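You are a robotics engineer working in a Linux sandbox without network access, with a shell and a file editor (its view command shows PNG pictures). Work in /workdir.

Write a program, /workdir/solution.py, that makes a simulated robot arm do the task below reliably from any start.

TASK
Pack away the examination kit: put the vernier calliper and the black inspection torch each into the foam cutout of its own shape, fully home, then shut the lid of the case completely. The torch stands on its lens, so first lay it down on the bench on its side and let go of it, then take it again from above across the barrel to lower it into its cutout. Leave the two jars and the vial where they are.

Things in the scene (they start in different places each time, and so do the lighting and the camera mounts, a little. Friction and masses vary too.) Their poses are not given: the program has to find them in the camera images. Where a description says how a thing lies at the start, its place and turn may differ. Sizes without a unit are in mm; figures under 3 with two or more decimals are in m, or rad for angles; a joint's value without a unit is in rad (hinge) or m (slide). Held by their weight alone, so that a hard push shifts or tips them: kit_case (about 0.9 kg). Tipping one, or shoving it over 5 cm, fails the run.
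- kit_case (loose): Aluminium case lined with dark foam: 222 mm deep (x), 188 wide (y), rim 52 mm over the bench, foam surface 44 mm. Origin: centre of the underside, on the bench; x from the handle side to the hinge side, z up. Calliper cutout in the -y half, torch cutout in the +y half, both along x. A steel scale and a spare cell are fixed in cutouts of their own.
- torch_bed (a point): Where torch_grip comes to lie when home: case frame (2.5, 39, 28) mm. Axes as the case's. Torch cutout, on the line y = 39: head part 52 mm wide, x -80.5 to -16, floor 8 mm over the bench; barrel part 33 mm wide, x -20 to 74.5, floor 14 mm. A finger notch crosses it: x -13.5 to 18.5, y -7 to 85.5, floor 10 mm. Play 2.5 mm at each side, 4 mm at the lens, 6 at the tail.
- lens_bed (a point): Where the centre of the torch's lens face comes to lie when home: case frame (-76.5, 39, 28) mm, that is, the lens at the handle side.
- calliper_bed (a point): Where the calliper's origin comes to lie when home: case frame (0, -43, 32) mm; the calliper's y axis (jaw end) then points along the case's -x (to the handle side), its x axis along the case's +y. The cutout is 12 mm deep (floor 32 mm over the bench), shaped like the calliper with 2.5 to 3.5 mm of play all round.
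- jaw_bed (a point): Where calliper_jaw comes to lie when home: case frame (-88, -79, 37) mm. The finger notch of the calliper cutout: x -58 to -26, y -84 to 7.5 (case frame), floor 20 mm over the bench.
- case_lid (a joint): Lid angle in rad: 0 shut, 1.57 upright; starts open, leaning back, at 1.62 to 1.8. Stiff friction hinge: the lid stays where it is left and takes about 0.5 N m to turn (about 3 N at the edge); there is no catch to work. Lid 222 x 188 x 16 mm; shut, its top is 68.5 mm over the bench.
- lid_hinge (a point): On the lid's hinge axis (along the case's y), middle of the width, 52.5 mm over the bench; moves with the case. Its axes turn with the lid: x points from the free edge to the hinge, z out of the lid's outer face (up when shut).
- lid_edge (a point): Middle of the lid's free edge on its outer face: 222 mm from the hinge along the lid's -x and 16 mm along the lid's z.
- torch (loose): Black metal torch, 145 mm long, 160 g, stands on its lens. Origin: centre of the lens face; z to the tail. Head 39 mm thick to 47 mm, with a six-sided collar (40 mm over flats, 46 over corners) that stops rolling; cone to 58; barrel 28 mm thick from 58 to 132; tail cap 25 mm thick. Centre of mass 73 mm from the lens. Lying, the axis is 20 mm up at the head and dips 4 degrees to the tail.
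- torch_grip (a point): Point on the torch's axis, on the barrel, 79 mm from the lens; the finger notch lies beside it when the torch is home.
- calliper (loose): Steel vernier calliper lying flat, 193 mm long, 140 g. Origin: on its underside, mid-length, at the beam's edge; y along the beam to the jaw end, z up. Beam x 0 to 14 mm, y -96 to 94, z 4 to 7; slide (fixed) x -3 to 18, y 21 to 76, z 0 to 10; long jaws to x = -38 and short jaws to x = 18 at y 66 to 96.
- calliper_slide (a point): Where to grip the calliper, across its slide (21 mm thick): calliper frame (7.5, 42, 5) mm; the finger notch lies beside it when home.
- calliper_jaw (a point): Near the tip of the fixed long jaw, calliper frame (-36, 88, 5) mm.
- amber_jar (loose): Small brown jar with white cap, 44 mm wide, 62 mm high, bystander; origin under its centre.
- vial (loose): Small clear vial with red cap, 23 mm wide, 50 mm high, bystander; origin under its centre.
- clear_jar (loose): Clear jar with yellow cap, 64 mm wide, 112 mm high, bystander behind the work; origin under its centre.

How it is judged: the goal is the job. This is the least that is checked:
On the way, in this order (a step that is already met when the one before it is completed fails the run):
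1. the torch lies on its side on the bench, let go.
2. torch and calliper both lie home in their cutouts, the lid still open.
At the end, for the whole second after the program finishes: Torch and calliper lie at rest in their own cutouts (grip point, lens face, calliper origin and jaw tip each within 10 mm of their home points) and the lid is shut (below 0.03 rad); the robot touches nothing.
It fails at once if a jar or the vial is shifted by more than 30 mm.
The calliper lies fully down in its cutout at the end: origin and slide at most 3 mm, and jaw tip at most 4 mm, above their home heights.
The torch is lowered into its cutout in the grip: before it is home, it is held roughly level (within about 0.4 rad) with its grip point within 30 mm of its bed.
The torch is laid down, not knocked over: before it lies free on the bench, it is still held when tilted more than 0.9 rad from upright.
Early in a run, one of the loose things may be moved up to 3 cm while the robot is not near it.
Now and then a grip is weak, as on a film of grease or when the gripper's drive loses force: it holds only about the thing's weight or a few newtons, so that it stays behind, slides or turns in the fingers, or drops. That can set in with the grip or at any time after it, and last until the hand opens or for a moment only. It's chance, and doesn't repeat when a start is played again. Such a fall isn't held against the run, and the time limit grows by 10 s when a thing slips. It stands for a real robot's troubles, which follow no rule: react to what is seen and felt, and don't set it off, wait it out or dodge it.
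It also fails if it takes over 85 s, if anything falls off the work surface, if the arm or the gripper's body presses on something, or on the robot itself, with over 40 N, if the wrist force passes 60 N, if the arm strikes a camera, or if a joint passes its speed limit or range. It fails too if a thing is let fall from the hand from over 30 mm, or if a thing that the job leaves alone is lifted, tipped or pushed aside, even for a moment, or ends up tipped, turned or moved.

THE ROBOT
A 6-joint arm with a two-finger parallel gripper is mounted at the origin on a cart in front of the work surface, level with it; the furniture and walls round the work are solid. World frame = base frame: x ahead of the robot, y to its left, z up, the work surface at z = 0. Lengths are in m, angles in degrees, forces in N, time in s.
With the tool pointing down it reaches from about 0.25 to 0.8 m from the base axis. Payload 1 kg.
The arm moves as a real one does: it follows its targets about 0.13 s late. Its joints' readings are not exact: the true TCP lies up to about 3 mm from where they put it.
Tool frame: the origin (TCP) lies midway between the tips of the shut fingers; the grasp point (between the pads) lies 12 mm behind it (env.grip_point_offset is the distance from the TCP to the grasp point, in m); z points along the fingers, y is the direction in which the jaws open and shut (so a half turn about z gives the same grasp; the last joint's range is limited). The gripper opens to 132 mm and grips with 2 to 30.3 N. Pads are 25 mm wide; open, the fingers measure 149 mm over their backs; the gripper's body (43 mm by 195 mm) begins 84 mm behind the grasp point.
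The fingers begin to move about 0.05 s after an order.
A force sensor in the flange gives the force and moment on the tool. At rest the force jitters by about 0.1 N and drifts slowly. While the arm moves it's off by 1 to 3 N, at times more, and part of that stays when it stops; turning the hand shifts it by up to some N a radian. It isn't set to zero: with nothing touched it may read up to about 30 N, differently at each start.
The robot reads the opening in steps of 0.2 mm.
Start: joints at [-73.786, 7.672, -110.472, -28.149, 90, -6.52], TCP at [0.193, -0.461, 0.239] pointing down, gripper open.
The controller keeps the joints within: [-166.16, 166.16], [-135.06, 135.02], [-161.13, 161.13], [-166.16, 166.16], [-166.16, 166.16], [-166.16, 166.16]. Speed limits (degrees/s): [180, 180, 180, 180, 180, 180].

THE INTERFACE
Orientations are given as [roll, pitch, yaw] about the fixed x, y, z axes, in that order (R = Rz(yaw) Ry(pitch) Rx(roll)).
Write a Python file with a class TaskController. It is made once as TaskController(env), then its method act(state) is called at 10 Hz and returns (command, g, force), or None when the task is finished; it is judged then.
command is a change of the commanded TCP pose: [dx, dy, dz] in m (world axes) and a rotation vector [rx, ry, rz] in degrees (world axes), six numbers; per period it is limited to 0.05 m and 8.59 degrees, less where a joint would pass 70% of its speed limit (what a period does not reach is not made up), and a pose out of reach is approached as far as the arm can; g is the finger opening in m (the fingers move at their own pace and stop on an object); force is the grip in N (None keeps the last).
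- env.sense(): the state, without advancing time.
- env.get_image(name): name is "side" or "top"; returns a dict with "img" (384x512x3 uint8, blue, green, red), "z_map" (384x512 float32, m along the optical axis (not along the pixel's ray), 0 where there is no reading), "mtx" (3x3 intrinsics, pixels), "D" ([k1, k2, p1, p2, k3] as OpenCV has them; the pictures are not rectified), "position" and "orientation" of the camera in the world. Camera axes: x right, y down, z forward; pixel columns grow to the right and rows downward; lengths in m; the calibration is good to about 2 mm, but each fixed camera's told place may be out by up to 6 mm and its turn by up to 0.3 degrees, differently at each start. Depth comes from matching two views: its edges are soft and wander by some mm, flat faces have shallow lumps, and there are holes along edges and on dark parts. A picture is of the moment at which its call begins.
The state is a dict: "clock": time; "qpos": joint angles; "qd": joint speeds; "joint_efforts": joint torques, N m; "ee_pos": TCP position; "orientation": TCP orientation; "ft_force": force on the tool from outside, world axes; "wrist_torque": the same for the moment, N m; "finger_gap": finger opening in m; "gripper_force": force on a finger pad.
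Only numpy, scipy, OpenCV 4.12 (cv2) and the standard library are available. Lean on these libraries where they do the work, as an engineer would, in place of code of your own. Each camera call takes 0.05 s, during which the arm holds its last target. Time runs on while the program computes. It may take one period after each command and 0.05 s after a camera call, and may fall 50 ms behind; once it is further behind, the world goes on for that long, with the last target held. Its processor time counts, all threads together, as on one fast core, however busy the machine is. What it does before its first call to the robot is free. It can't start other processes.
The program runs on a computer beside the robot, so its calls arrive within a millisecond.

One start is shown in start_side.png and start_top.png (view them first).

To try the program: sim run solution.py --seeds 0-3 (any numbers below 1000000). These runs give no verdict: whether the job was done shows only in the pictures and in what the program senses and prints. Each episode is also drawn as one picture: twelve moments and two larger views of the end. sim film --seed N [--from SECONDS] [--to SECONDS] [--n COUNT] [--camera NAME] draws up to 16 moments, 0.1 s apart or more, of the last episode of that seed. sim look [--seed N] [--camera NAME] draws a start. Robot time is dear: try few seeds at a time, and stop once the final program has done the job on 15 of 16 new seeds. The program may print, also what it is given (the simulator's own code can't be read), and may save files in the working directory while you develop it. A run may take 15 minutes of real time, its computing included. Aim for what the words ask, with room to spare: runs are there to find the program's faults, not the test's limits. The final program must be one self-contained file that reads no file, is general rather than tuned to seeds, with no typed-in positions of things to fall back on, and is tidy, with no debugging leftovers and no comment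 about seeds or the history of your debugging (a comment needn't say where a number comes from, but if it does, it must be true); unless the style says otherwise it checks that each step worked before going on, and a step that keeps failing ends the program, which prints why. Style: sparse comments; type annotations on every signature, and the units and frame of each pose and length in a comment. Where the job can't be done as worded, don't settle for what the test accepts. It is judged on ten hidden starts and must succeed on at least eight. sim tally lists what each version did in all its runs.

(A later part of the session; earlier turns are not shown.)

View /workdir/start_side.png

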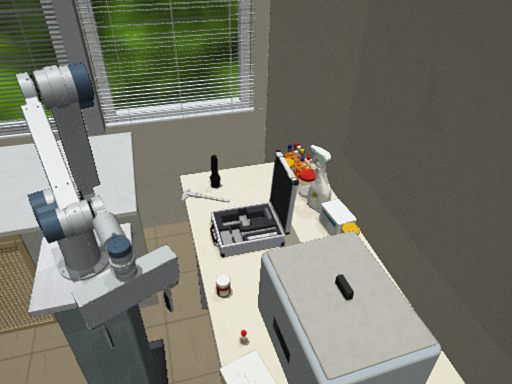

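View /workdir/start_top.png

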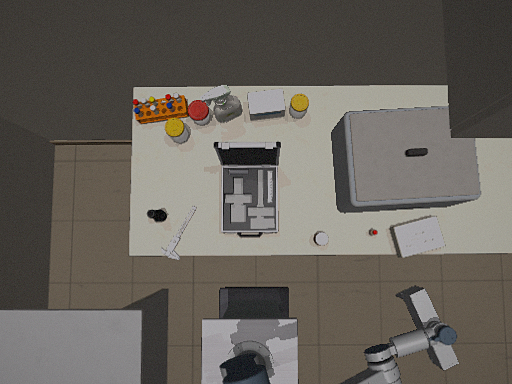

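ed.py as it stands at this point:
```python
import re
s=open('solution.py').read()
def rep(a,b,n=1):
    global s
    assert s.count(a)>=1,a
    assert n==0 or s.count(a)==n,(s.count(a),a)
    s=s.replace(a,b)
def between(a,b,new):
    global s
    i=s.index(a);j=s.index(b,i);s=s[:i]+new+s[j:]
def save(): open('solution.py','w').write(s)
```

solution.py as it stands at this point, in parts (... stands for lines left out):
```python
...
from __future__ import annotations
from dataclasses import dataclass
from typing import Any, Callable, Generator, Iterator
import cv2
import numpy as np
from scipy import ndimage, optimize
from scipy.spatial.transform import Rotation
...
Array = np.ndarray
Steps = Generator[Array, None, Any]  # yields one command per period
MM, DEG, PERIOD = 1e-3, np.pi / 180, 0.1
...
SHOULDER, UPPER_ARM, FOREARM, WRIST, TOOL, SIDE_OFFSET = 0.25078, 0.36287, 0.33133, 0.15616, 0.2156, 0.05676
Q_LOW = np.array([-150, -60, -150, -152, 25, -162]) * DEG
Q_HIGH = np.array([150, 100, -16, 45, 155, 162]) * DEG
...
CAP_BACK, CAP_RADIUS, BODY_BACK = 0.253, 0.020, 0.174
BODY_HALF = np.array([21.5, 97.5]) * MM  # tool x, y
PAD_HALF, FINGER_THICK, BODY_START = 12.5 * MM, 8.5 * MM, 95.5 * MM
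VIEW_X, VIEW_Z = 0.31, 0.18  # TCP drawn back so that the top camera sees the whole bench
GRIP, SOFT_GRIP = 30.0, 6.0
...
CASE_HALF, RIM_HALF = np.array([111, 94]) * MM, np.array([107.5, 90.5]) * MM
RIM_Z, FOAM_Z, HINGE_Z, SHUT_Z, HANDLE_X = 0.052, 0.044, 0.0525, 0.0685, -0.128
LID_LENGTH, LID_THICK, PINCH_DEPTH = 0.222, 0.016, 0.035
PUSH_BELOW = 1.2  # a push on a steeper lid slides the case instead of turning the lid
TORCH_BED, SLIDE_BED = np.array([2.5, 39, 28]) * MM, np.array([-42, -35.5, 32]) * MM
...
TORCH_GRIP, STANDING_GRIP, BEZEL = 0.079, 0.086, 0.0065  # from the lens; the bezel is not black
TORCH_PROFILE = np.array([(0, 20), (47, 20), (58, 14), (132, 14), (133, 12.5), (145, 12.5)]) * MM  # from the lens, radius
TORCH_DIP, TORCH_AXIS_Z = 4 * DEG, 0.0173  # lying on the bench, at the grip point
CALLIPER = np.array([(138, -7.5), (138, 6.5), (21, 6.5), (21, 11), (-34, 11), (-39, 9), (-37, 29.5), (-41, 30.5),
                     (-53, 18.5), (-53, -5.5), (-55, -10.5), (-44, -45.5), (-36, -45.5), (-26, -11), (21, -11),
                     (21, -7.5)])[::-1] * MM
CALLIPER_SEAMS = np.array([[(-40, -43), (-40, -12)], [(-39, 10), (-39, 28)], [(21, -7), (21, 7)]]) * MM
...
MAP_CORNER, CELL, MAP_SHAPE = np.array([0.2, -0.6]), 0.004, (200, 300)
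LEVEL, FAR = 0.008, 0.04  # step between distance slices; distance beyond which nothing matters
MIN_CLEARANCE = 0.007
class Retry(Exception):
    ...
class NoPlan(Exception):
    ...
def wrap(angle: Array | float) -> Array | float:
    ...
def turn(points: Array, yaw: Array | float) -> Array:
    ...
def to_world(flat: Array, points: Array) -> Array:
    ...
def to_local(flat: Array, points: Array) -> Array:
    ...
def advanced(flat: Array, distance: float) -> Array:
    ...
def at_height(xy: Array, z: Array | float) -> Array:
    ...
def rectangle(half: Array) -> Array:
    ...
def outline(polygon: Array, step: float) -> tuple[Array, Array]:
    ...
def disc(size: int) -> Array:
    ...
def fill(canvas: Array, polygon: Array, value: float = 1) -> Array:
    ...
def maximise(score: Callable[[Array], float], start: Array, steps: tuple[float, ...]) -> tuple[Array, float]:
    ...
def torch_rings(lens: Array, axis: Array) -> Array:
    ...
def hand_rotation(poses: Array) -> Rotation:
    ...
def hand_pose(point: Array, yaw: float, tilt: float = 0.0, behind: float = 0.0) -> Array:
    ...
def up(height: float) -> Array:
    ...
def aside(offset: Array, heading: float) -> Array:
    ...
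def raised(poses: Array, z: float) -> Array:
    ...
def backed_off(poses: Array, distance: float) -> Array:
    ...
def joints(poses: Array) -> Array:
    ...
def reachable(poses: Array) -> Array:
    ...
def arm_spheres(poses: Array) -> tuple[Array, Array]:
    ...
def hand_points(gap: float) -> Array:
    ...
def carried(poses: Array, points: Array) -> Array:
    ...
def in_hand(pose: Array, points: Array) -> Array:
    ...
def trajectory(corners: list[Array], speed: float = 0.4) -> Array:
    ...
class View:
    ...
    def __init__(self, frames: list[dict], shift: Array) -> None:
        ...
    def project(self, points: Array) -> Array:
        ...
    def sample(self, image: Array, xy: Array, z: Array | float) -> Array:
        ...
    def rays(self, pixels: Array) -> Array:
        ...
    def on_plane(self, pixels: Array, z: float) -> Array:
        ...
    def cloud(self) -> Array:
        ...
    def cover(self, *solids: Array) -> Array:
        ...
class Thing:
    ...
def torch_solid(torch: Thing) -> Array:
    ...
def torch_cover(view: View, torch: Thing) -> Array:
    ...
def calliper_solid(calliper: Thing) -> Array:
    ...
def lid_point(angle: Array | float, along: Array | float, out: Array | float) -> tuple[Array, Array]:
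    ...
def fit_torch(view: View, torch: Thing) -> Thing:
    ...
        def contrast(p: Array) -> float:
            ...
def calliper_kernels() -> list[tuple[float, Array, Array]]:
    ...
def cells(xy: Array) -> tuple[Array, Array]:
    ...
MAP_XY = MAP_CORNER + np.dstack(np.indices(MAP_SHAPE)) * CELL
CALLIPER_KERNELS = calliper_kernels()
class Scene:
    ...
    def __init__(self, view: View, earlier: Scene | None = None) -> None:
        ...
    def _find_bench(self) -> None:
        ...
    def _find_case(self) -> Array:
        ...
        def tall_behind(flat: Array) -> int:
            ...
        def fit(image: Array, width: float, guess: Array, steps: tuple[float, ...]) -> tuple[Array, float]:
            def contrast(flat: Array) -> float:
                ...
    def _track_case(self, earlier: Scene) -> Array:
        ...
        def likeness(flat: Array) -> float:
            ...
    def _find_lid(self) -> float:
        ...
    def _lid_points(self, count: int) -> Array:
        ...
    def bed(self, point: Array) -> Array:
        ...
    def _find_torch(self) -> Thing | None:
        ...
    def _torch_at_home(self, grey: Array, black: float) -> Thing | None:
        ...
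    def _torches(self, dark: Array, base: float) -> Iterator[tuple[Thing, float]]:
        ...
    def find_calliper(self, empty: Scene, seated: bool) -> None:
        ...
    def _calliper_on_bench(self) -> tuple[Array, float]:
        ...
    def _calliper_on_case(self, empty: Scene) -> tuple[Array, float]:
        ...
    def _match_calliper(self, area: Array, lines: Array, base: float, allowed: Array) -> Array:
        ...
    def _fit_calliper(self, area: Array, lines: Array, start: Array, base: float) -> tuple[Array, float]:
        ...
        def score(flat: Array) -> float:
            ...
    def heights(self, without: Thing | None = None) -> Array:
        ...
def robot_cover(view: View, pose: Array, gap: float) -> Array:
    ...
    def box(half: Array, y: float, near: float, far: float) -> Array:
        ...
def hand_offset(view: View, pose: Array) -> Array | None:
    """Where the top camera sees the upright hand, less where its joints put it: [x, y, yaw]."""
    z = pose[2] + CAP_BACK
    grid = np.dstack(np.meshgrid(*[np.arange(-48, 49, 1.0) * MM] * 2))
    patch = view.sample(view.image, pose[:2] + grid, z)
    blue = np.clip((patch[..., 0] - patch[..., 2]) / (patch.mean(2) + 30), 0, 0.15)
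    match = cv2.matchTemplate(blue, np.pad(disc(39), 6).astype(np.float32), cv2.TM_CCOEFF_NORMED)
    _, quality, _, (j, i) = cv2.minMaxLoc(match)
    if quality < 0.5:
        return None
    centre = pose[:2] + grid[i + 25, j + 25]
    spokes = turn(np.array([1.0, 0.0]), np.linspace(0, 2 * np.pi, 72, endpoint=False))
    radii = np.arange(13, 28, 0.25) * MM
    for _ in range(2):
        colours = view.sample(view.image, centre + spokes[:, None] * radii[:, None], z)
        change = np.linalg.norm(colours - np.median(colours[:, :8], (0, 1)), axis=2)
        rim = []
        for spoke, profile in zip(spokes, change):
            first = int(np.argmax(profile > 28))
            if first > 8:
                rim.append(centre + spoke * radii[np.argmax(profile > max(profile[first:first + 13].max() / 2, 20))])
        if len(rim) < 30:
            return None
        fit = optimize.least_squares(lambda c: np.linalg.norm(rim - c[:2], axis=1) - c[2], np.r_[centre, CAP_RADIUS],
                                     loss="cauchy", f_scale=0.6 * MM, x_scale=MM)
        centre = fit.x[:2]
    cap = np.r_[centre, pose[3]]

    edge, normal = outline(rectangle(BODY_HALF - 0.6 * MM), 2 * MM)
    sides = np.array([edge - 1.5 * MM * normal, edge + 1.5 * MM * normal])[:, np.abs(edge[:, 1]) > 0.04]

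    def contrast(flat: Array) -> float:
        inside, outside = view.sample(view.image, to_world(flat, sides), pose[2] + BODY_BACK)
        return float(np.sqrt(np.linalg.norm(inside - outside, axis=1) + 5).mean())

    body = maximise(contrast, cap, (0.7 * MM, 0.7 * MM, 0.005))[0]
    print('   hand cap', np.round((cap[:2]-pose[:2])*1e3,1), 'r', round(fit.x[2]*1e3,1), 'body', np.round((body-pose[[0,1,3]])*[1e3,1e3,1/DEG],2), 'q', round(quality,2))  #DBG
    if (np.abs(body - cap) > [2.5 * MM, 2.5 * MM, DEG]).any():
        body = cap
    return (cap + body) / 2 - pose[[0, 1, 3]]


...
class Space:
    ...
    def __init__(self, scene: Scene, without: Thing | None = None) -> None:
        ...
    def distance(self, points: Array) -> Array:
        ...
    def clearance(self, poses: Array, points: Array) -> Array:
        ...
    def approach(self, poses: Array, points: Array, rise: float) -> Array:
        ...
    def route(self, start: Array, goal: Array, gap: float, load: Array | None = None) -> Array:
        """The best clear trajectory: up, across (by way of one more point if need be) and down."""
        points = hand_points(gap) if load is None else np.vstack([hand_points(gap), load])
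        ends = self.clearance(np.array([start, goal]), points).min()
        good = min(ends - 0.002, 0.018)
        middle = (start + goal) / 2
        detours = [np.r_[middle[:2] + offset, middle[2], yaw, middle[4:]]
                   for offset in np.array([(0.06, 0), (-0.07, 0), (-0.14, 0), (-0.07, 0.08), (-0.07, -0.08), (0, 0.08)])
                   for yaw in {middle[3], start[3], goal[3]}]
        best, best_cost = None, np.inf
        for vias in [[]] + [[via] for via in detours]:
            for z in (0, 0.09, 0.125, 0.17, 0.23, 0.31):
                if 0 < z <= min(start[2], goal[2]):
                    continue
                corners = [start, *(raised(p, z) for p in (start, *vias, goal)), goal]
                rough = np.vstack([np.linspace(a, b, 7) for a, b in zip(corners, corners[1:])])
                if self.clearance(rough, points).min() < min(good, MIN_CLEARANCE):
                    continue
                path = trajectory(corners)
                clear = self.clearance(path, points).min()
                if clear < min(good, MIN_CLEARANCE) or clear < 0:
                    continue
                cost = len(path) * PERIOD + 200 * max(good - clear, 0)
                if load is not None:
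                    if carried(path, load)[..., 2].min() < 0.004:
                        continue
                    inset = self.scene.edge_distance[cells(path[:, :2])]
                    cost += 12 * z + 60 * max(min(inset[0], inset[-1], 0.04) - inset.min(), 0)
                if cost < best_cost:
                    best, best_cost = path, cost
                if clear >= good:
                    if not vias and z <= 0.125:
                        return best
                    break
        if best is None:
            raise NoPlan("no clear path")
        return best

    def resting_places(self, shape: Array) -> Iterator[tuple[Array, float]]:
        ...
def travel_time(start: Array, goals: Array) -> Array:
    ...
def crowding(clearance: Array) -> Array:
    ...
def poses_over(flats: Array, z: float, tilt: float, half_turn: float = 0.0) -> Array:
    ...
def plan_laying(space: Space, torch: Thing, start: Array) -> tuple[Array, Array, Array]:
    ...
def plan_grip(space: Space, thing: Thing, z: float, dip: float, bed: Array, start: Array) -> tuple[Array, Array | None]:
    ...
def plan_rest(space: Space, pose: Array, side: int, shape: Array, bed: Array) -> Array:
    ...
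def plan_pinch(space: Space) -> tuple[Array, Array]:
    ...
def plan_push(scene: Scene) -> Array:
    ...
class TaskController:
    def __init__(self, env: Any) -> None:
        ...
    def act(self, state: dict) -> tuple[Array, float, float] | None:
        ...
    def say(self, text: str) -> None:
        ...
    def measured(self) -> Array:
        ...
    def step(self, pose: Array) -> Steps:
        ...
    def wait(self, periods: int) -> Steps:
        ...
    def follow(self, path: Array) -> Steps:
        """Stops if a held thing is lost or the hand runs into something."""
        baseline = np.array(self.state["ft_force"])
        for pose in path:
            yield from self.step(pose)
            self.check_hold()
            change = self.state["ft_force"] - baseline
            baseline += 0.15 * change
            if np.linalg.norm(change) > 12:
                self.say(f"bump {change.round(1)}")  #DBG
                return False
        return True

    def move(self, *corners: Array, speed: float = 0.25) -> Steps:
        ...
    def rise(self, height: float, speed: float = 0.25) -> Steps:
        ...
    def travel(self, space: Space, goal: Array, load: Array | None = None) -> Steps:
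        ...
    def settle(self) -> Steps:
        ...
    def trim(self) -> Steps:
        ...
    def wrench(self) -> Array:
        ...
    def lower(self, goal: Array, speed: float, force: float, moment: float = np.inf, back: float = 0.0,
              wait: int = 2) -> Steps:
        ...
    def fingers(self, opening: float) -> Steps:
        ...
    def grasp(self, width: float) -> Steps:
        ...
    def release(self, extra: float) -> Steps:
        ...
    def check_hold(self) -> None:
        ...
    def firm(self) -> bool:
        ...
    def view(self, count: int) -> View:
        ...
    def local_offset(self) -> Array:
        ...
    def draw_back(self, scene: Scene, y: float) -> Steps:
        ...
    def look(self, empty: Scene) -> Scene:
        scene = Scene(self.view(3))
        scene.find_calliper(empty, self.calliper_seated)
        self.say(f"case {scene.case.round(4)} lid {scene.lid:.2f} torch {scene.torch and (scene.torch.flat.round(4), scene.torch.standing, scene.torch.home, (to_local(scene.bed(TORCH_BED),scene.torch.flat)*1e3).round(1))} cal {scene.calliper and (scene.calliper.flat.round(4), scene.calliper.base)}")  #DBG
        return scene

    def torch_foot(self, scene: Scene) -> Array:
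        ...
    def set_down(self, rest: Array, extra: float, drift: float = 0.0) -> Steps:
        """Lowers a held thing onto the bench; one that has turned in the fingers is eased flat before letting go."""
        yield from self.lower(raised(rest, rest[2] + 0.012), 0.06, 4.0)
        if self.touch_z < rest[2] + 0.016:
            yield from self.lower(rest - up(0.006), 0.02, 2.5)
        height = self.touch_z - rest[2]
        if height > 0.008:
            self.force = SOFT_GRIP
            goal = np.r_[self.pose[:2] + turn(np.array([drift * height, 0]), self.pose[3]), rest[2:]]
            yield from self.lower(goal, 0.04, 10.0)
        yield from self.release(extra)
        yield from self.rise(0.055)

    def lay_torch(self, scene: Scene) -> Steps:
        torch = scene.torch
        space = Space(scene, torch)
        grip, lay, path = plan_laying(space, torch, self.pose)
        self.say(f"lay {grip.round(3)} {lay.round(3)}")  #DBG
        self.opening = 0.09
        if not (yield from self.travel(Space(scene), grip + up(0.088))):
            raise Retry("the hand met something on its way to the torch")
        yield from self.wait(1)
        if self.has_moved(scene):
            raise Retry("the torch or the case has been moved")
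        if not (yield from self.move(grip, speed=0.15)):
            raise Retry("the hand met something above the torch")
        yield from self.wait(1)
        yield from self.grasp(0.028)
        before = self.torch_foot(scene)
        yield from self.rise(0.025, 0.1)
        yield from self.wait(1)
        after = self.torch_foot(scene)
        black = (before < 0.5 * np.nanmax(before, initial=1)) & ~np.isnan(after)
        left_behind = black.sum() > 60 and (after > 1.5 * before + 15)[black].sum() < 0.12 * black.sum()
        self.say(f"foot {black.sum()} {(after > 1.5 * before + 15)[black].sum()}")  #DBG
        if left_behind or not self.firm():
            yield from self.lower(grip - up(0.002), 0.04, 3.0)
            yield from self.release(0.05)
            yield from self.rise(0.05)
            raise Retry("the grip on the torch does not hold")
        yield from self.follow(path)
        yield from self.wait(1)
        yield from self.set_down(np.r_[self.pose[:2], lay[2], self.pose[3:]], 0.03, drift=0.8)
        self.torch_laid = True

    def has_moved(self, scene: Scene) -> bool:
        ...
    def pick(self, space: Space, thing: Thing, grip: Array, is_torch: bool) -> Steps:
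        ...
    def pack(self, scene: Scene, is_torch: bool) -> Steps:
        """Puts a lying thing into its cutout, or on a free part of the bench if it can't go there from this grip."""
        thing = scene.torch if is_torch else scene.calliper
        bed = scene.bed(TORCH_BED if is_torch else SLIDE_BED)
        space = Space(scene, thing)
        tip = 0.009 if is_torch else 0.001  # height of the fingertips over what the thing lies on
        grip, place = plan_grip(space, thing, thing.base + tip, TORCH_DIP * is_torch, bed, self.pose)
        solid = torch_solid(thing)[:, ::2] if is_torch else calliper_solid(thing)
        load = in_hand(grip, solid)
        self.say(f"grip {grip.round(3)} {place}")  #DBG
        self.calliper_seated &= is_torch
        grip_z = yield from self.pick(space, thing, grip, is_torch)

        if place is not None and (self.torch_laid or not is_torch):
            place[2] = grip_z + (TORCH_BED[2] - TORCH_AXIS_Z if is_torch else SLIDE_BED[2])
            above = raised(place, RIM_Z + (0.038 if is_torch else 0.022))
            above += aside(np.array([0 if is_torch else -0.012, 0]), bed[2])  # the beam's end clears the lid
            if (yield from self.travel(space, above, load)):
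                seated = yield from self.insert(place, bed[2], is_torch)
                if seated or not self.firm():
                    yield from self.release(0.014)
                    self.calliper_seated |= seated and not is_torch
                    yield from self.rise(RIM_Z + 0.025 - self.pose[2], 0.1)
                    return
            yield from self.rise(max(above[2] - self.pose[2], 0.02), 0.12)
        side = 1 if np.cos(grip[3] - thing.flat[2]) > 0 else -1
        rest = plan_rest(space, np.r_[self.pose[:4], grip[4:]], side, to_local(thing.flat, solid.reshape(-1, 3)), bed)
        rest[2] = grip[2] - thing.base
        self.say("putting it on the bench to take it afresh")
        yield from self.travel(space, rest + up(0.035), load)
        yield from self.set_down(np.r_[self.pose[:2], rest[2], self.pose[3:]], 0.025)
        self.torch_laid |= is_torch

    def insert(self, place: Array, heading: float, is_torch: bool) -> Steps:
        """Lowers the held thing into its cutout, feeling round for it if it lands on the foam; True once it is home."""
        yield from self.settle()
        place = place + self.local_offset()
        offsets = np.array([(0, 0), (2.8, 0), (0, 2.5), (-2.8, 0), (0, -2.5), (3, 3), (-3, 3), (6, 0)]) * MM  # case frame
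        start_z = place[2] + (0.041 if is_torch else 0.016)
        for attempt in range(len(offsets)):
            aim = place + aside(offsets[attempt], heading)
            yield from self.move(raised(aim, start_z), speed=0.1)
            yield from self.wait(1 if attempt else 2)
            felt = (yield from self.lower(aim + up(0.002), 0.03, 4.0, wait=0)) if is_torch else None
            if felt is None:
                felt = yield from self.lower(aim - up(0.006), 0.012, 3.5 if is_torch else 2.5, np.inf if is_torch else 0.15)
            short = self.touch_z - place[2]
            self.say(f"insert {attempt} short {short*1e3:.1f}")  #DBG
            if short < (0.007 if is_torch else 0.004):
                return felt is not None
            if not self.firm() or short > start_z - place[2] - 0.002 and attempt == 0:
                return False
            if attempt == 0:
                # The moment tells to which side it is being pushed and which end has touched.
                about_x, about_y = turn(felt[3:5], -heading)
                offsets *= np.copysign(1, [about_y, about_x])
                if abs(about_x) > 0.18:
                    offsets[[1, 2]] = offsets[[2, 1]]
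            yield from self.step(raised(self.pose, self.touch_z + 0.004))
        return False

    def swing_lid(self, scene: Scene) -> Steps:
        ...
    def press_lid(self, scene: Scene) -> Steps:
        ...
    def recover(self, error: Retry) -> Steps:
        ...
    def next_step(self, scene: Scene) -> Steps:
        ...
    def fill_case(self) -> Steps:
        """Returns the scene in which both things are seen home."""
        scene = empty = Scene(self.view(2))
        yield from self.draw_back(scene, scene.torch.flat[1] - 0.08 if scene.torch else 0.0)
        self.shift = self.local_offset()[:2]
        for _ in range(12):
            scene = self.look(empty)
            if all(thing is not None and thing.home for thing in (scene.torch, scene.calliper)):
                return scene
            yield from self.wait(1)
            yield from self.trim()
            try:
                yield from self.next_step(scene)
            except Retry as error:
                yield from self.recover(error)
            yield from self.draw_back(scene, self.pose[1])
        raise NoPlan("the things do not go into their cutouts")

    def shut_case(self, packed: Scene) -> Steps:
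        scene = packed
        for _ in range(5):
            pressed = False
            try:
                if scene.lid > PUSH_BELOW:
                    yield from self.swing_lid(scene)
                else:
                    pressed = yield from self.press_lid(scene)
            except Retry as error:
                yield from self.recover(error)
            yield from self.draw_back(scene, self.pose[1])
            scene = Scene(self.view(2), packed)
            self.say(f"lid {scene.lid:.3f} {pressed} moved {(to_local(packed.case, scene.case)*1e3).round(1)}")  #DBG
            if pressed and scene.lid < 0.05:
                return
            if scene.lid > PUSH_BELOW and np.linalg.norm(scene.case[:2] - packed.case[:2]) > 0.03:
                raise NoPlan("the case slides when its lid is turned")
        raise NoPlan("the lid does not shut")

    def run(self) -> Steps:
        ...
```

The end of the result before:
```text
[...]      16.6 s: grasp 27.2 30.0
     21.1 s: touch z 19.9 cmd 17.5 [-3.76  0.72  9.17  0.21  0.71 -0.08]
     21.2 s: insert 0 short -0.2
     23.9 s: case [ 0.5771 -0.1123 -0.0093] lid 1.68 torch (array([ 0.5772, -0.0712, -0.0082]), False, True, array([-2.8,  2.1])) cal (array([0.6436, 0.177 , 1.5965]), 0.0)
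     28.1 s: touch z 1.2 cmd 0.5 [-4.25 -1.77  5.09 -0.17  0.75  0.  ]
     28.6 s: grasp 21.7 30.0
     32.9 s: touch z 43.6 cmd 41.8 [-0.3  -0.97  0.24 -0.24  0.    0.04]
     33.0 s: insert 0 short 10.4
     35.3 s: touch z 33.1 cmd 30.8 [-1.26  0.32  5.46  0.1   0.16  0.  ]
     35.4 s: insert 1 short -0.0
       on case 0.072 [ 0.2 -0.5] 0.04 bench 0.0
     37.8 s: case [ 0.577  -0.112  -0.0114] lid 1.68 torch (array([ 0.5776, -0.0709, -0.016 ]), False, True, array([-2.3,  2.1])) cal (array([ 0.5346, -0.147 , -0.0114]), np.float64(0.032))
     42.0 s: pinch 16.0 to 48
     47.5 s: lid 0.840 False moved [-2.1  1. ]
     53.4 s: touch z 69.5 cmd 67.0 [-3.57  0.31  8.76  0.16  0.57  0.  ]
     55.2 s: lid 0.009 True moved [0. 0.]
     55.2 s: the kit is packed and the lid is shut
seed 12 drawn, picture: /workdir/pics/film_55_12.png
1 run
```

```bash
cd /workdir; cat > st.py <<'E'
import pickle,glob,io,contextlib,re
from solution import *
for k in (0,1,2,3,4,6,9,10,11,12,14,15,20,24):
    rec,log=pickle.load(open(f'data/run{k}.pkl','rb'));e=Scene(View(rec[0][3],rec[0][2]))
    for i,(t,p,sh,fr) in enumerate(rec[:-1]):
        if len(fr)==2 and abs(p[2]-.074)<.002 and len(rec[i+1][3])==3:
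            b=io.StringIO()
            with contextlib.redirect_stdout(b): hand_offset(View(fr,sh),p)
            s=Scene(View(rec[i+1][3],sh));f,sc=s._calliper_on_case(e);xy=s.view.on_plane(s.view.project(np.r_[f[:2],.051][None]),.040)[0]
            print(k,b.getvalue().strip(),'| err',(turn(to_local(s.bed(SLIDE_BED),xy),s.case[2])*1e3).round(1),round(wrap(f[2]-s.case[2])/DEG,2),round(sc,2),'caseyaw',s.case[2].round(2))
E
python3 st.py
```

```text
0 hand cap [-0.6 -2. ] r 19.2 body [-1.77 -1.59 -0.05] q 0.89 | err [1.4 0.7] -0.35 0.1 caseyaw 0.25
1 hand cap [-0.1  0. ] r 19.5 body [-0.84  1.9   0.47] q 0.92 | err [0.9 1.7] 0.1 0.11 caseyaw 0.32
2 hand cap [0.4 0.1] r 19.5 body [-0.33  0.14  0.24] q 0.92 | err [2.  0.7] 0.19 0.1 caseyaw -0.12
3 hand cap [ 0.4 -0.8] r 18.0 body [-0.34 -0.5   0.4 ] q 0.91 | err [ 0.7 -0.2] 0.51 0.08 caseyaw -0.08
4 hand cap [-0.4 -0.1] r 19.3 body [-2.87  0.83  0.04] q 0.91 | err [-0.3  0.6] 0.33 0.06 caseyaw -0.11
6 hand cap [ 1.2 -0.3] r 18.6 body [0.15 0.19 0.73] q 0.91 | err [5.5 0.6] 0.49 0.02 caseyaw 0.22
9 hand cap [-0.8 -1.5] r 19.9 body [-0.68  0.02  0.41] q 0.88 | err [1.9 0.6] 0.55 0.08 caseyaw 0.04
10 hand cap [-0.8 -0.2] r 19.6 body [-0.82  2.18  0.48] q 0.9 | err [3.1 1.8] 0.34 0.09 caseyaw -0.04
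11 hand cap [ 1.1 -1. ] r 19.9 body [-0.17  0.44  0.52] q 0.89 | err [ 1.1 -0.1] 0.44 0.11 caseyaw -0.41
12 hand cap [-1.1 -1.1] r 19.7 body [-1.13 -0.09  0.01] q 0.88 | err [ 1.3 -1.3] 0.04 0.07 caseyaw -0.01
14 hand cap [ 1.7 -0.4] r 19.8 body [0.82 1.41 0.47] q 0.9 | err [0.1 0.8] 0.52 0.1 caseyaw 0.63
15 hand cap [ 0.2 -0. ] r 18.5 body [-0.85  0.58  0.4 ] q 0.92 | err [-0.5  0.8] 0.51 0.03 caseyaw 0.25
20 hand cap [ 1.8 -0.8] r 19.5 body [1.77 1.1  0.63] q 0.9 | err [-0.4 -0.3] -0.01 0.12 caseyaw 0.33
24 hand cap [1.7 0.7] r 19.9 body [-0.25  1.82  0.49] q 0.9 | err [-1.4  0.9] 0.28 0.01 caseyaw -0.23
```

```bash
cd /workdir; cat > e5.py <<'E'
from ed import *
import ed
rep("> [2.5 * MM, 2.5 * MM, DEG]","> [3 * MM, 3 * MM, DEG]")
rep("return (cap + body) / 2 - pose[[0, 1, 3]]","return cap + (body - cap) * [0.5, 0.75, 0.9] - pose[[0, 1, 3]]")
between("        ends = self.clearance(","        middle =",'''        ends = np.array([start, goal])
        end_clearance = np.maximum(self.clearance(ends, points), 0) - 0.003

        def shortfall(poses: Array, wanted: float) -> float:
            """How much clearance is lacking; next to a cramped end less is asked for."""
            away = np.linalg.norm(poses[:, None, :2] - ends[:, :2], axis=2)
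            required = np.minimum((end_clearance + 0.15 * away).min(1), wanted)
            return float(np.max(required - self.clearance(poses, points)))

''')
between("                if self.clearance(rough, points)","                if load is not None:",'''                if shortfall(rough, MIN_CLEARANCE) > 0:
                    continue
                path = trajectory(corners)
                if shortfall(path, MIN_CLEARANCE) > 0:
                    continue
                lacking = max(shortfall(path, 0.018), 0)
                cost = len(path) * PERIOD + 200 * lacking
''')
rep("if clear >= good:","if lacking == 0:")
rep("""        yield from self.lower(raised(rest, rest[2] + 0.012), 0.06, 4.0)
        if self.touch_z < rest[2] + 0.016:
            yield from self.lower(rest - up(0.006), 0.02, 2.5)
""","""        self.force = GRIP / 2
        if (yield from self.lower(rest + up(0.005), 0.04, 3.5, wait=1)) is None:
            yield from self.lower(rest - up(0.006), 0.01, 2.5)
""")
rep("""        self.torch_laid = True
""","""        self.torch_laid, scene.torch = True, None
        self.say("torch laid down")
""")
rep("""                    self.calliper_seated |=""","""                    self.calliper_seated |=""")
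rep("""            self.say(f"insert {attempt} short {short*1e3:.1f}")  #DBG
""","""            self.say(f"{'torch' if is_torch else 'calliper'} stopped {short / MM:.1f} mm above its bed")
""")
rep("""                return scene
            yield from self.wait(1)""","""                self.say("both things are home")
                return scene
            yield from self.wait(1)""")
rep("""            self.say(f"lid {scene.lid:.3f} {pressed} moved {(to_local(packed.case, scene.case)*1e3).round(1)}")  #DBG
""","""            slid = np.linalg.norm(scene.case[:2] - packed.case[:2])
            self.say(f"lid seen at {scene.lid:.2f} rad")
""")
rep("np.linalg.norm(scene.case[:2] - packed.case[:2]) > 0.03","slid > 0.03")
rep("""                self.say(f"bump {change.round(1)}")  #DBG
""","""                self.say("bumped into something")
""")
ed.s=''.join(l for l in ed.s.splitlines(True) if '#DBG' not in l)
save()
E
cp solution.py dbg_backup.py; python3 e5.py; cat solution.py | sed -n '1,60p;690,1300p'; python3 -m pyflakes solution.py 2>&1 | head; awk 'length>120' solution.py | wc -l
```

```text
"""Packs the torch and the calliper into the case and shuts its lid.

Lengths are in m, angles in rad, forces in N, in the world frame unless a comment names another.
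A hand pose is [x, y, z, yaw, tilt, roll] of the TCP: yaw is the heading of the tool's x axis, tilt
leans the fingers from straight down towards that heading and roll leans them to the left of it.
A flat pose is [x, y, yaw] of a thing's frame.
"""
from __future__ import annotations

from dataclasses import dataclass
from typing import Any, Callable, Generator, Iterator

import cv2
import numpy as np
from scipy import ndimage, optimize
from scipy.spatial.transform import Rotation

cv2.setNumThreads(1)
Array = np.ndarray
Steps = Generator[Array, None, Any]  # yields one command per period
MM, DEG, PERIOD = 1e-3, np.pi / 180, 0.1

# Arm links, m (fitted to joint and TCP readings), and the joint range used here, rad.
SHOULDER, UPPER_ARM, FOREARM, WRIST, TOOL, SIDE_OFFSET = 0.25078, 0.36287, 0.33133, 0.15616, 0.2156, 0.05676
Q_LOW = np.array([-150, -60, -150, -152, 25, -162]) * DEG
Q_HIGH = np.array([150, 100, -16, 45, 155, 162]) * DEG
# Seen from above, m: the wrist's round cap and the top of the gripper's body, behind the TCP.
CAP_BACK, CAP_RADIUS, BODY_BACK = 0.253, 0.020, 0.174
BODY_HALF = np.array([21.5, 97.5]) * MM  # tool x, y
PAD_HALF, FINGER_THICK, BODY_START = 12.5 * MM, 8.5 * MM, 95.5 * MM
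VIEW_X, VIEW_Z = 0.31, 0.18  # TCP drawn back so that the top camera sees the whole bench
GRIP, SOFT_GRIP = 30.0, 6.0

# Case frame, m.
CASE_HALF, RIM_HALF = np.array([111, 94]) * MM, np.array([107.5, 90.5]) * MM
RIM_Z, FOAM_Z, HINGE_Z, SHUT_Z, HANDLE_X = 0.052, 0.044, 0.0525, 0.0685, -0.128
LID_LENGTH, LID_THICK, PINCH_DEPTH = 0.222, 0.016, 0.035
PUSH_BELOW = 1.2  # a push on a steeper lid slides the case instead of turning the lid
TORCH_BED, SLIDE_BED = np.array([2.5, 39, 28]) * MM, np.array([-42, -35.5, 32]) * MM

# A thing's frame has its origin at its grip point and x towards its tail; m.
TORCH_GRIP, STANDING_GRIP, BEZEL = 0.079, 0.086, 0.0065  # from the lens; the bezel is not black
TORCH_PROFILE = np.array([(0, 20), (47, 20), (58, 14), (132, 14), (133, 12.5), (145, 12.5)]) * MM  # from the lens, radius
TORCH_DIP, TORCH_AXIS_Z = 4 * DEG, 0.0173  # lying on the bench, at the grip point
CALLIPER = np.array([(138, -7.5), (138, 6.5), (21, 6.5), (21, 11), (-34, 11), (-39, 9), (-37, 29.5), (-41, 30.5),
                     (-53, 18.5), (-53, -5.5), (-55, -10.5), (-44, -45.5), (-36, -45.5), (-26, -11), (21, -11),
                     (21, -7.5)])[::-1] * MM
CALLIPER_SEAMS = np.array([[(-40, -43), (-40, -12)], [(-39, 10), (-39, 28)], [(21, -7), (21, 7)]]) * MM

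# Height map: corner and cell size in m, cells along x and y.
MAP_CORNER, CELL, MAP_SHAPE = np.array([0.2, -0.6]), 0.004, (200, 300)
LEVEL, FAR = 0.008, 0.04  # step between distance slices; distance beyond which nothing matters
MIN_CLEARANCE = 0.007


class Retry(Exception):
    """A step went wrong; the hand is empty and the scene has to be looked at again."""


class NoPlan(Exception):

    def approach(self, poses: Array, points: Array, rise: float) -> Array:
        """Clearance on the way straight down to each pose."""
        return np.min([self.clearance(poses + up(dz), points) for dz in (0, rise / 2, rise)], 0)

    def route(self, start: Array, goal: Array, gap: float, load: Array | None = None) -> Array:
        """The best clear trajectory: up, across (by way of one more point if need be) and down."""
        points = hand_points(gap) if load is None else np.vstack([hand_points(gap), load])
        ends = np.array([start, goal])
        end_clearance = np.maximum(self.clearance(ends, points), 0) - 0.003

        def shortfall(poses: Array, wanted: float) -> float:
            """How much clearance is lacking; next to a cramped end less is asked for."""
            away = np.linalg.norm(poses[:, None, :2] - ends[:, :2], axis=2)
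            required = np.minimum((end_clearance + 0.15 * away).min(1), wanted)
            return float(np.max(required - self.clearance(poses, points)))

        middle = (start + goal) / 2
        detours = [np.r_[middle[:2] + offset, middle[2], yaw, middle[4:]]
                   for offset in np.array([(0.06, 0), (-0.07, 0), (-0.14, 0), (-0.07, 0.08), (-0.07, -0.08), (0, 0.08)])
                   for yaw in {middle[3], start[3], goal[3]}]
        best, best_cost = None, np.inf
        for vias in [[]] + [[via] for via in detours]:
            for z in (0, 0.09, 0.125, 0.17, 0.23, 0.31):
                if 0 < z <= min(start[2], goal[2]):
                    continue
                corners = [start, *(raised(p, z) for p in (start, *vias, goal)), goal]
                rough = np.vstack([np.linspace(a, b, 7) for a, b in zip(corners, corners[1:])])
                if shortfall(rough, MIN_CLEARANCE) > 0:
                    continue
                path = trajectory(corners)
                if shortfall(path, MIN_CLEARANCE) > 0:
                    continue
                lacking = max(shortfall(path, 0.018), 0)
                cost = len(path) * PERIOD + 200 * lacking
                if load is not None:
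                    if carried(path, load)[..., 2].min() < 0.004:
                        continue
                    inset = self.scene.edge_distance[cells(path[:, :2])]
                    cost += 12 * z + 60 * max(min(inset[0], inset[-1], 0.04) - inset.min(), 0)
                if cost < best_cost:
                    best, best_cost = path, cost
                if lacking == 0:
                    if not vias and z <= 0.125:
                        return best
                    break
        if best is None:
            raise NoPlan("no clear path")
        return best

    def resting_places(self, shape: Array) -> Iterator[tuple[Array, float]]:
        """Flat poses at which an outline lies on the free bench, each with a cost for lack of room."""
        spots = MAP_XY[::6, ::6][(self.scene.edge_distance[::6, ::6] > 0.04) & (self.field[0, ::6, ::6] > 0.025)]
        spots = spots[np.linalg.norm(spots, axis=1) < 0.72]
        for yaw in np.arange(-180, 180, 15) * DEG:
            index = cells(spots[:, None] + turn(shape, yaw))
            room, inset = self.field[0][index].min(1), self.scene.edge_distance[index].min(1)
            cost = 60 * np.maximum(0.045 - room, 0) + 40 * np.maximum(0.08 - inset, 0)
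            for i in np.flatnonzero((room > 0.018) & (inset > 0.025)):
                yield np.r_[spots[i], yaw], cost[i]


def travel_time(start: Array, goals: Array) -> Array:
    move = np.atleast_2d(goals - start)
    return np.maximum(np.linalg.norm(move[:, :3], axis=1) / 0.3, np.linalg.norm(move[:, 3:], axis=1) / (78 * DEG))


def crowding(clearance: Array) -> Array:
    """Cost of little clearance, in s."""
    return np.where(clearance < MIN_CLEARANCE, np.inf, 150 * np.maximum(0.03 - clearance, 0))


def poses_over(flats: Array, z: float, tilt: float, half_turn: float = 0.0) -> Array:
    bearing = np.arctan2(flats[:, 1], flats[:, 0])
    yaw = bearing + wrap(flats[:, 2] + half_turn - bearing)
    return np.column_stack([flats[:, :2], np.full(len(yaw), z), yaw, np.full(len(yaw), tilt), np.zeros(len(yaw))])


def plan_laying(space: Space, torch: Thing, start: Array) -> tuple[Array, Array, Array]:
    """A slanting grip on the standing torch, the pose in which it then lies, and the trajectory between them."""
    behind = 0.009
    shape = torch_solid(Thing(np.zeros(3)))[:, ::2].reshape(-1, 3)[:, :2]
    places = list(space.resting_places(shape))
    if not places:
        raise NoPlan("no room to lay the torch down")
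    flats, room = np.array([p[0] for p in places]), np.array([p[1] for p in places])
    room += 4 * np.linalg.norm(flats[:, :2] - torch.flat[:2], axis=1)
    nearest = np.argsort(room + 0.3 * np.abs(wrap(flats[:, 2] - space.scene.case[2])))[:500]
    flats, room = flats[nearest], room[nearest]
    again = poses_over(flats, 0.007, -TORCH_DIP)
    room += crowding(space.clearance(again, hand_points(0.07)))
    room += travel_time(hand_pose(np.r_[space.scene.bed(TORCH_BED)[:2], 0], space.scene.case[2]), again)
    options = []
    for tilt in np.array([45, 55, 36]) * DEG:
        point = np.r_[torch.flat[:2], torch.base + STANDING_GRIP]
        grips = np.array([hand_pose(point, yaw, tilt, behind) for yaw in np.arange(-180, 180, 15) * DEG])
        grip_cost = crowding(space.approach(grips, hand_points(0.09), 0.08)) + travel_time(start, grips)
        lays = poses_over(flats, TORCH_AXIS_Z, tilt - np.pi / 2 - TORCH_DIP)
        lays[:, :3] += hand_rotation(lays).apply([0, 0, behind])
        lay_cost = room + crowding(space.approach(lays, hand_points(0.06), 0.06)) + 3 * abs(tilt - 45 * DEG)
        for grip, cost in zip(grips, grip_cost):
            total = cost + lay_cost + travel_time(grip, lays)
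            options += [(total[i], grip, lays[i]) for i in np.argsort(total)[:2] if np.isfinite(total[i])]
    for _, grip, lay in sorted(options, key=lambda option: option[0])[:6]:
        try:
            load = in_hand(grip, torch_solid(torch)[:, ::2])
            return grip, lay, space.route(grip + up(0.025), lay + up(0.04), 0.03, load)
        except NoPlan:
            continue
    raise NoPlan("no clear way to lay the torch down")


def plan_grip(space: Space, thing: Thing, z: float, dip: float, bed: Array, start: Array) -> tuple[Array, Array | None]:
    """A grip across a lying thing and the pose over its bed; None for that if it must first be put elsewhere."""
    options = []
    for half_turn, side in ((0.0, 1), (np.pi, -1)):
        place = hand_pose(np.r_[bed[:2], 0.06], bed[2] + half_turn)
        for lean in np.array([0, 15, -15, 28, -28]) * DEG:
            grip = hand_pose(np.r_[thing.flat[:2], z], thing.flat[2] + half_turn, lean - side * dip)
            grip[2] += PAD_HALF * abs(np.sin(lean))
            points = hand_points(0.05)
            if thing.base > 0:
                points = points[points[:, 2] < -0.05]
            clear = space.approach(grip[None], points, 0.05)[0]
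            direct = lean == 0 and thing.base == 0 and reachable(place[None])[0]
            cost = crowding(clear) + travel_time(start, grip)[0] + (travel_time(grip, place)[0] if direct else 15)
            options.append((cost, grip, place if direct else None))
    cost, grip, place = min(options, key=lambda option: option[0])
    if not np.isfinite(cost):
        raise NoPlan("no room for the hand")
    return grip, place


def plan_rest(space: Space, pose: Array, side: int, shape: Array, bed: Array) -> Array:
    """Where to put a held thing on the bench so that it can be taken again; side is 1 if its tail is along tool x."""
    places = list(space.resting_places(shape))
    if not places:
        raise NoPlan("no room on the bench")
    flats, cost = np.array([p[0] for p in places]), np.array([p[1] for p in places])
    rests = poses_over(flats, 0.006, pose[4], 0.0 if side > 0 else np.pi)
    again = poses_over(flats, 0.006, 0.0)
    cost += travel_time(pose, rests) + travel_time(hand_pose(np.r_[bed[:2], 0], bed[2]), again)
    best = np.argsort(cost)[:400]
    points = hand_points(0.06)
    cost = cost[best] + crowding(np.minimum(space.clearance(rests[best], points), space.clearance(again[best], points)))
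    if not np.isfinite(cost.min()):
        raise NoPlan("no room on the bench")
    return rests[best[cost.argmin()]]


def plan_pinch(space: Space) -> tuple[Array, Array]:
    """A pose above the upright lid, and poses in which the fingers hold its free edge and turn with it."""
    scene = space.scene
    angles = np.arange(scene.lid, 48 * DEG, -2 * DEG)
    x, z = lid_point(angles, LID_LENGTH - PINCH_DEPTH, LID_THICK / 2)
    xy = to_world(scene.case, np.column_stack([x, np.zeros_like(x)]))
    options = []
    for side in (1, -1):
        yaw = np.full_like(x, scene.case[2] - side * np.pi / 2)
        arc = np.column_stack([xy, z, yaw, np.zeros_like(x), side * (np.pi / 2 - angles)])
        usable = np.cumprod(reachable(arc) & reachable(backed_off(arc, 0.01))).astype(bool)
        usable &= np.cumprod((angles > 1.3) | reachable(backed_off(arc, PINCH_DEPTH + 0.02))).astype(bool)
        above = backed_off(arc[:1], PINCH_DEPTH + 0.022)[0]
        for part in (1, 0.5, 0):  # a straighter hand reaches further
            above[5] = part * arc[0, 5]
            if reachable(above[None])[0] and usable.any() and angles[usable][-1] < PUSH_BELOW - 0.05:
                options.append((abs(wrap(yaw[0] - np.arctan2(xy[0, 1], xy[0, 0]))), above, arc[usable]))
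                break
    if not options:
        raise NoPlan("the lid is out of reach")
    return min(options, key=lambda option: option[0])[1:]


def plan_push(scene: Scene) -> Array:
    """One hand pose per period in which the shut fingers press the sloping lid down until it is nearly shut."""
    start = scene.lid + 0.1
    angles = np.linspace(start, 0.06, max(4, round(22 * start)))
    x, z = lid_point(angles, LID_LENGTH - 0.03, LID_THICK)
    xy = to_world(scene.case, np.column_stack([x + PAD_HALF, np.zeros_like(x)]))
    return np.column_stack([xy, z, np.tile([scene.case[2], 0, 0], (len(z), 1))])


# ---------------------------------------------------------------- the job

class TaskController:
    def __init__(self, env: Any) -> None:
        self.env = env
        self.state: dict = {}
        self.pose = np.zeros(6)  # commanded hand pose
        self.opening, self.force = 0.09, GRIP
        self.shift = np.zeros(2)  # correction of the top camera's told x, y
        self.held_gap: float | None = None
        self.touch_z = 0.0  # TCP reading at the end of the last slow descent
        self.torch_laid = self.calliper_seated = False
        self.failures = 0
        self.steps = self.run()

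    def act(self, state: dict) -> tuple[Array, float, float] | None:
        self.state = state
        command = next(self.steps, None)
        return None if command is None else (command, self.opening, self.force)

    def say(self, text: str) -> None:
        print(f"{self.state['clock']:5.1f} s: {text}")

    # ---- motion

    def measured(self) -> Array:
        """The hand pose as the joints read it."""
        roll, pitch, yaw = np.radians(self.state["orientation"])
        return np.r_[self.state["ee_pos"], self.pose[3] + wrap(yaw - self.pose[3]), -pitch, wrap(roll - np.pi)]

    def step(self, pose: Array) -> Steps:
        spin = hand_rotation(pose) * hand_rotation(self.pose).inv()
        command = np.r_[pose[:3] - self.pose[:3], spin.as_rotvec(degrees=True)]
        self.pose = pose.copy()
        yield command

    def wait(self, periods: int) -> Steps:
        for _ in range(periods):
            yield from self.step(self.pose)

    def follow(self, path: Array) -> Steps:
        """Stops if a held thing is lost or the hand runs into something."""
        baseline = np.array(self.state["ft_force"])
        for pose in path:
            yield from self.step(pose)
            self.check_hold()
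< truncated lines 289-379 >
        self.state = self.env.sense()
        pose = self.measured()
        offset = hand_offset(self.view(2), pose) if np.abs(pose[4:]).max() < 0.5 * DEG else None
        return np.zeros(6) if offset is None else -np.array([offset[0], offset[1], 0, offset[2], 0, 0])

    def draw_back(self, scene: Scene, y: float) -> Steps:
        yaw = np.copysign(np.pi, self.pose[3]) if abs(self.pose[3]) > 2.3 else 0.0
        goals = np.array([[VIEW_X, y, VIEW_Z, heading, 0, 0] for heading in (yaw, 0.0)])
        goal = goals[0] if reachable(goals)[0] else goals[1]
        space = Space(scene)
        if not (yield from self.travel(space, goal)):
            yield from self.rise(0.05)
            yield from self.travel(space, goal)
        yield from self.settle()

    def look(self, empty: Scene) -> Scene:
        scene = Scene(self.view(3))
        scene.find_calliper(empty, self.calliper_seated)
        return scene

    def torch_foot(self, scene: Scene) -> Array:
        """The side camera's grey levels round the foot of the standing torch, NaN where the arm or lid may hide it."""
        view = View([self.env.get_image("side")], np.zeros(2))
        hidden = cv2.dilate(robot_cover(view, self.pose, 0.03) | view.cover(scene.lid_corners), disc(7))
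        foot = cv2.dilate(view.cover(torch_solid(scene.torch)[0]), disc(7))
        return np.where(hidden[foot > 0] > 0, np.nan, view.grey[foot > 0])

    # ---- steps

    def set_down(self, rest: Array, extra: float, drift: float = 0.0) -> Steps:
        """Lowers a held thing onto the bench; one that has turned in the fingers is eased flat before letting go."""
        self.force = GRIP / 2
        if (yield from self.lower(rest + up(0.005), 0.04, 3.5, wait=1)) is None:
            yield from self.lower(rest - up(0.006), 0.01, 2.5)
        height = self.touch_z - rest[2]
        if height > 0.008:
            self.force = SOFT_GRIP
            goal = np.r_[self.pose[:2] + turn(np.array([drift * height, 0]), self.pose[3]), rest[2:]]
            yield from self.lower(goal, 0.04, 10.0)
        yield from self.release(extra)
        yield from self.rise(0.055)

    def lay_torch(self, scene: Scene) -> Steps:
        torch = scene.torch
        space = Space(scene, torch)
        grip, lay, path = plan_laying(space, torch, self.pose)
        self.opening = 0.09
        if not (yield from self.travel(Space(scene), grip + up(0.088))):
            raise Retry("the hand met something on its way to the torch")
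        yield from self.wait(1)
        if self.has_moved(scene):
            raise Retry("the torch or the case has been moved")
        if not (yield from self.move(grip, speed=0.15)):
            raise Retry("the hand met something above the torch")
        yield from self.wait(1)
        yield from self.grasp(0.028)
        before = self.torch_foot(scene)
        yield from self.rise(0.025, 0.1)
        yield from self.wait(1)
        after = self.torch_foot(scene)
        black = (before < 0.5 * np.nanmax(before, initial=1)) & ~np.isnan(after)
        left_behind = black.sum() > 60 and (after > 1.5 * before + 15)[black].sum() < 0.12 * black.sum()
        if left_behind or not self.firm():
            yield from self.lower(grip - up(0.002), 0.04, 3.0)
            yield from self.release(0.05)
            yield from self.rise(0.05)
            raise Retry("the grip on the torch does not hold")
        yield from self.follow(path)
        yield from self.wait(1)
        yield from self.set_down(np.r_[self.pose[:2], lay[2], self.pose[3:]], 0.03, drift=0.8)
        self.torch_laid, scene.torch = True, None
        self.say("torch laid down")

    def has_moved(self, scene: Scene) -> bool:
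        """Whether the standing torch or the black lid, as far as the arm leaves them in view, has changed place."""
        self.state = self.env.sense()
        view = self.view(1)
        free = cv2.dilate(robot_cover(view, self.measured(), self.state["finger_gap"]), disc(5)) == 0
        torch = torch_cover(view, scene.torch)
        was, now = (cv2.medianBlur(v.grey, 3) for v in (scene.view, view))
        limit = scene.dark_limit
        left = free & (cv2.dilate(was, disc(3)) < limit) & (now > 1.4 * limit)
        near = free & (cv2.dilate(torch, disc(23)) > cv2.dilate(torch, disc(3)))
        entered = near & (was > 1.4 * limit) & (now < (limit + np.median(was[torch > 0])) / 2)
        return bool(left[torch > 0].sum() + entered.sum() > 6 or left[view.cover(scene.lid_corners) > 0].sum() > 25)

    def pick(self, space: Space, thing: Thing, grip: Array, is_torch: bool) -> Steps:
        """Takes a lying thing and lifts it a little; returns how high the fingertips were at the grip."""
        self.opening = 0.06 if is_torch else 0.046
        hover = grip + up(0.05 if is_torch or thing.base > 0 else 0.028)
        if abs(grip[4]) < 1.5 * TORCH_DIP:
            hover[4] = 0.0
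        if not (yield from self.travel(Space(space.scene), hover)):
            raise Retry("the hand met something on its way")
        yield from self.settle()
        grip = grip + self.local_offset()
        if thing.base > 0:
            yield from self.move(grip + up(0.025), speed=0.08)
            yield from self.lower(grip - up(0.011), 0.015, 2.5, back=1.5 * MM)
        elif is_torch:
            yield from self.move(grip, speed=0.08)
        else:
            # The calliper is so thin that the fingertips have to feel for the bench.
            if not (yield from self.move(grip + up(0.0035), speed=0.06)):
                raise Retry("the fingers came down on something")
            yield from self.wait(1)
            yield from self.lower(grip - up(0.0055), 0.005, 2.0, back=MM)
        yield from self.wait(1)
        yield from self.grasp(0.028 if is_torch else 0.021)
        taken = self.measured()
        yield from self.rise(0.03, 0.12)
        if not self.firm():
            yield from self.set_down(taken, 0.025)
            raise Retry("the grip does not hold")
        return taken[2]

    def pack(self, scene: Scene, is_torch: bool) -> Steps:
        """Puts a lying thing into its cutout, or on a free part of the bench if it can't go there from this grip."""
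        thing = scene.torch if is_torch else scene.calliper
        bed = scene.bed(TORCH_BED if is_torch else SLIDE_BED)
        space = Space(scene, thing)
        tip = 0.009 if is_torch else 0.001  # height of the fingertips over what the thing lies on
        grip, place = plan_grip(space, thing, thing.base + tip, TORCH_DIP * is_torch, bed, self.pose)
        solid = torch_solid(thing)[:, ::2] if is_torch else calliper_solid(thing)
        load = in_hand(grip, solid)
        self.calliper_seated &= is_torch
        grip_z = yield from self.pick(space, thing, grip, is_torch)

        if place is not None and (self.torch_laid or not is_torch):
            place[2] = grip_z + (TORCH_BED[2] - TORCH_AXIS_Z if is_torch else SLIDE_BED[2])
            above = raised(place, RIM_Z + (0.038 if is_torch else 0.022))
            above += aside(np.array([0 if is_torch else -0.012, 0]), bed[2])  # the beam's end clears the lid
            if (yield from self.travel(space, above, load)):
                seated = yield from self.insert(place, bed[2], is_torch)
                if seated or not self.firm():
                    yield from self.release(0.014)
                    self.calliper_seated |= seated and not is_torch
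                    yield from self.rise(RIM_Z + 0.025 - self.pose[2], 0.1)
                    return
            yield from self.rise(max(above[2] - self.pose[2], 0.02), 0.12)
        side = 1 if np.cos(grip[3] - thing.flat[2]) > 0 else -1
        rest = plan_rest(space, np.r_[self.pose[:4], grip[4:]], side, to_local(thing.flat, solid.reshape(-1, 3)), bed)
        rest[2] = grip[2] - thing.base
        self.say("putting it on the bench to take it afresh")
        yield from self.travel(space, rest + up(0.035), load)
        yield from self.set_down(np.r_[self.pose[:2], rest[2], self.pose[3:]], 0.025)
        self.torch_laid |= is_torch

    def insert(self, place: Array, heading: float, is_torch: bool) -> Steps:
        """Lowers the held thing into its cutout, feeling round for it if it lands on the foam; True once it is home."""
        yield from self.settle()
        place = place + self.local_offset()
        offsets = np.array([(0, 0), (2.8, 0), (0, 2.5), (-2.8, 0), (0, -2.5), (3, 3), (-3, 3), (6, 0)]) * MM  # case frame
        start_z = place[2] + (0.041 if is_torch else 0.016)
        for attempt in range(len(offsets)):
            aim = place + aside(offsets[attempt], heading)
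            yield from self.move(raised(aim, start_z), speed=0.1)
            yield from self.wait(1 if attempt else 2)
            felt = (yield from self.lower(aim + up(0.002), 0.03, 4.0, wait=0)) if is_torch else None
            if felt is None:
                felt = yield from self.lower(aim - up(0.006), 0.012, 3.5 if is_torch else 2.5, np.inf if is_torch else 0.15)
            short = self.touch_z - place[2]
            self.say(f"{'torch' if is_torch else 'calliper'} stopped {short / MM:.1f} mm above its bed")
            if short < (0.007 if is_torch else 0.004):
                return felt is not None
            if not self.firm() or short > start_z - place[2] - 0.002 and attempt == 0:
                return False
            if attempt == 0:
                # The moment tells to which side it is being pushed and which end has touched.
                about_x, about_y = turn(felt[3:5], -heading)
                offsets *= np.copysign(1, [about_y, about_x])
                if abs(about_x) > 0.18:
                    offsets[[1, 2]] = offsets[[2, 1]]
            yield from self.step(raised(self.pose, self.touch_z + 0.004))
        return False

    def swing_lid(self, scene: Scene) -> Steps:
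        """Turns the upright lid part of the way in a pinch, which also keeps the light case from sliding."""
        space = Space(scene)
        above, arc = plan_pinch(space)
        self.opening = 0.05
        if not (yield from self.travel(space, above)) or not (yield from self.move(arc[0], speed=0.12)):
            raise Retry("the hand met something on its way to the lid")
        yield from self.wait(2)
        free_weight = self.state["ft_force"][2]
        self.force = GRIP
        yield from self.fingers(0.0)
        lift = 0.0
        for pose in [*arc[1:], arc[-1], arc[-1]]:
            if abs(self.state["finger_gap"] - LID_THICK) > 2 * MM or self.state["gripper_force"] < GRIP / 2:
                self.say("the pinch on the lid does not hold")
                break
            # The case should be pressed lightly on the bench, neither squashed nor lifted.
            load = self.state["ft_force"][2] - free_weight
            lift += np.clip(0.06 * MM * (load - np.clip(load, 0, 6)), -0.5 * MM, MM)
            yield from self.step(pose + up(lift))
        scene.lid = np.pi / 2 - abs(self.pose[5])
        yield from self.release(0.025)
        yield from self.move(backed_off(self.pose[None], PINCH_DEPTH + 0.02)[0], speed=0.15)

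    def press_lid(self, scene: Scene) -> Steps:
        """Returns whether the lid was felt to come to rest at its shut height."""
        sweep = plan_push(scene)
        self.opening = 0.0
        if not (yield from self.travel(Space(scene), sweep[0] + up(0.02))):
            raise Retry("the hand met something on its way to the lid")
        yield from self.move(sweep[0])
        if not (yield from self.follow(sweep)):
            raise Retry("the lid is blocked")
        yield from self.wait(2)
        felt = yield from self.lower(self.pose - up(0.02), 0.012, 6.0)
        scene.lid = 0.0
        yield from self.rise(0.04)
        return felt is not None and abs(self.touch_z - SHUT_Z) < 0.0045

    def recover(self, error: Retry) -> Steps:
        self.say(str(error))
        self.failures += 1
        if self.failures > 7:
            raise NoPlan("too many failed tries")
        yield from self.rise(0.045)

    def next_step(self, scene: Scene) -> Steps:
        """Does the first thing that is still to be done and that there is room for."""
        torch, calliper = scene.torch, scene.calliper
        steps = []
        if torch is not None and not torch.home:
            steps.append(self.lay_torch(scene) if torch.standing else self.pack(scene, True))
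        if calliper is not None and not calliper.home:
            steps.append(self.pack(scene, False))
        if not steps:
            raise Retry(f"the {'torch' if torch is None else 'calliper'} is not to be seen")
        for step in steps:
            try:
                return (yield from step)
            except NoPlan as error:
                if self.held_gap is not None or step is steps[-1]:
                    raise
                self.say(str(error))

    def fill_case(self) -> Steps:
        """Returns the scene in which both things are seen home."""
        scene = empty = Scene(self.view(2))
        yield from self.draw_back(scene, scene.torch.flat[1] - 0.08 if scene.torch else 0.0)
        self.shift = self.local_offset()[:2]
        for _ in range(12):
            scene = self.look(empty)
            if all(thing is not None and thing.home for thing in (scene.torch, scene.calliper)):
                self.say("both things are home")
                return scene
            yield from self.wait(1)
            yield from self.trim()
            try:
                yield from self.next_step(scene)
            except Retry as error:
                yield from self.recover(error)
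            yield from self.draw_back(scene, self.pose[1])
        raise NoPlan("the things do not go into their cutouts")

    def shut_case(self, packed: Scene) -> Steps:
        scene = packed
        for _ in range(5):
            pressed = False
            try:
                if scene.lid > PUSH_BELOW:
                    yield from self.swing_lid(scene)
                else:
                    pressed = yield from self.press_lid(scene)
            except Retry as error:
                yield from self.recover(error)
            yield from self.draw_back(scene, self.pose[1])
            scene = Scene(self.view(2), packed)
            slid = np.linalg.norm(scene.case[:2] - packed.case[:2])
            self.say(f"lid seen at {scene.lid:.2f} rad")
            if pressed and scene.lid < 0.05:
                return
            if scene.lid > PUSH_BELOW and slid > 0.03:
                raise NoPlan("the case slides when its lid is turned")
        raise NoPlan("the lid does not shut")

    def run(self) -> Steps:
        try:
            self.pose[3] = self.state["orientation"][2] * DEG
            self.pose = self.measured()
            scene = yield from self.fill_case()
            yield from self.shut_case(scene)
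            self.say("the kit is packed and the lid is shut")
        except (NoPlan, Retry) as error:
            self.say(f"giving up: {error}")
10
```

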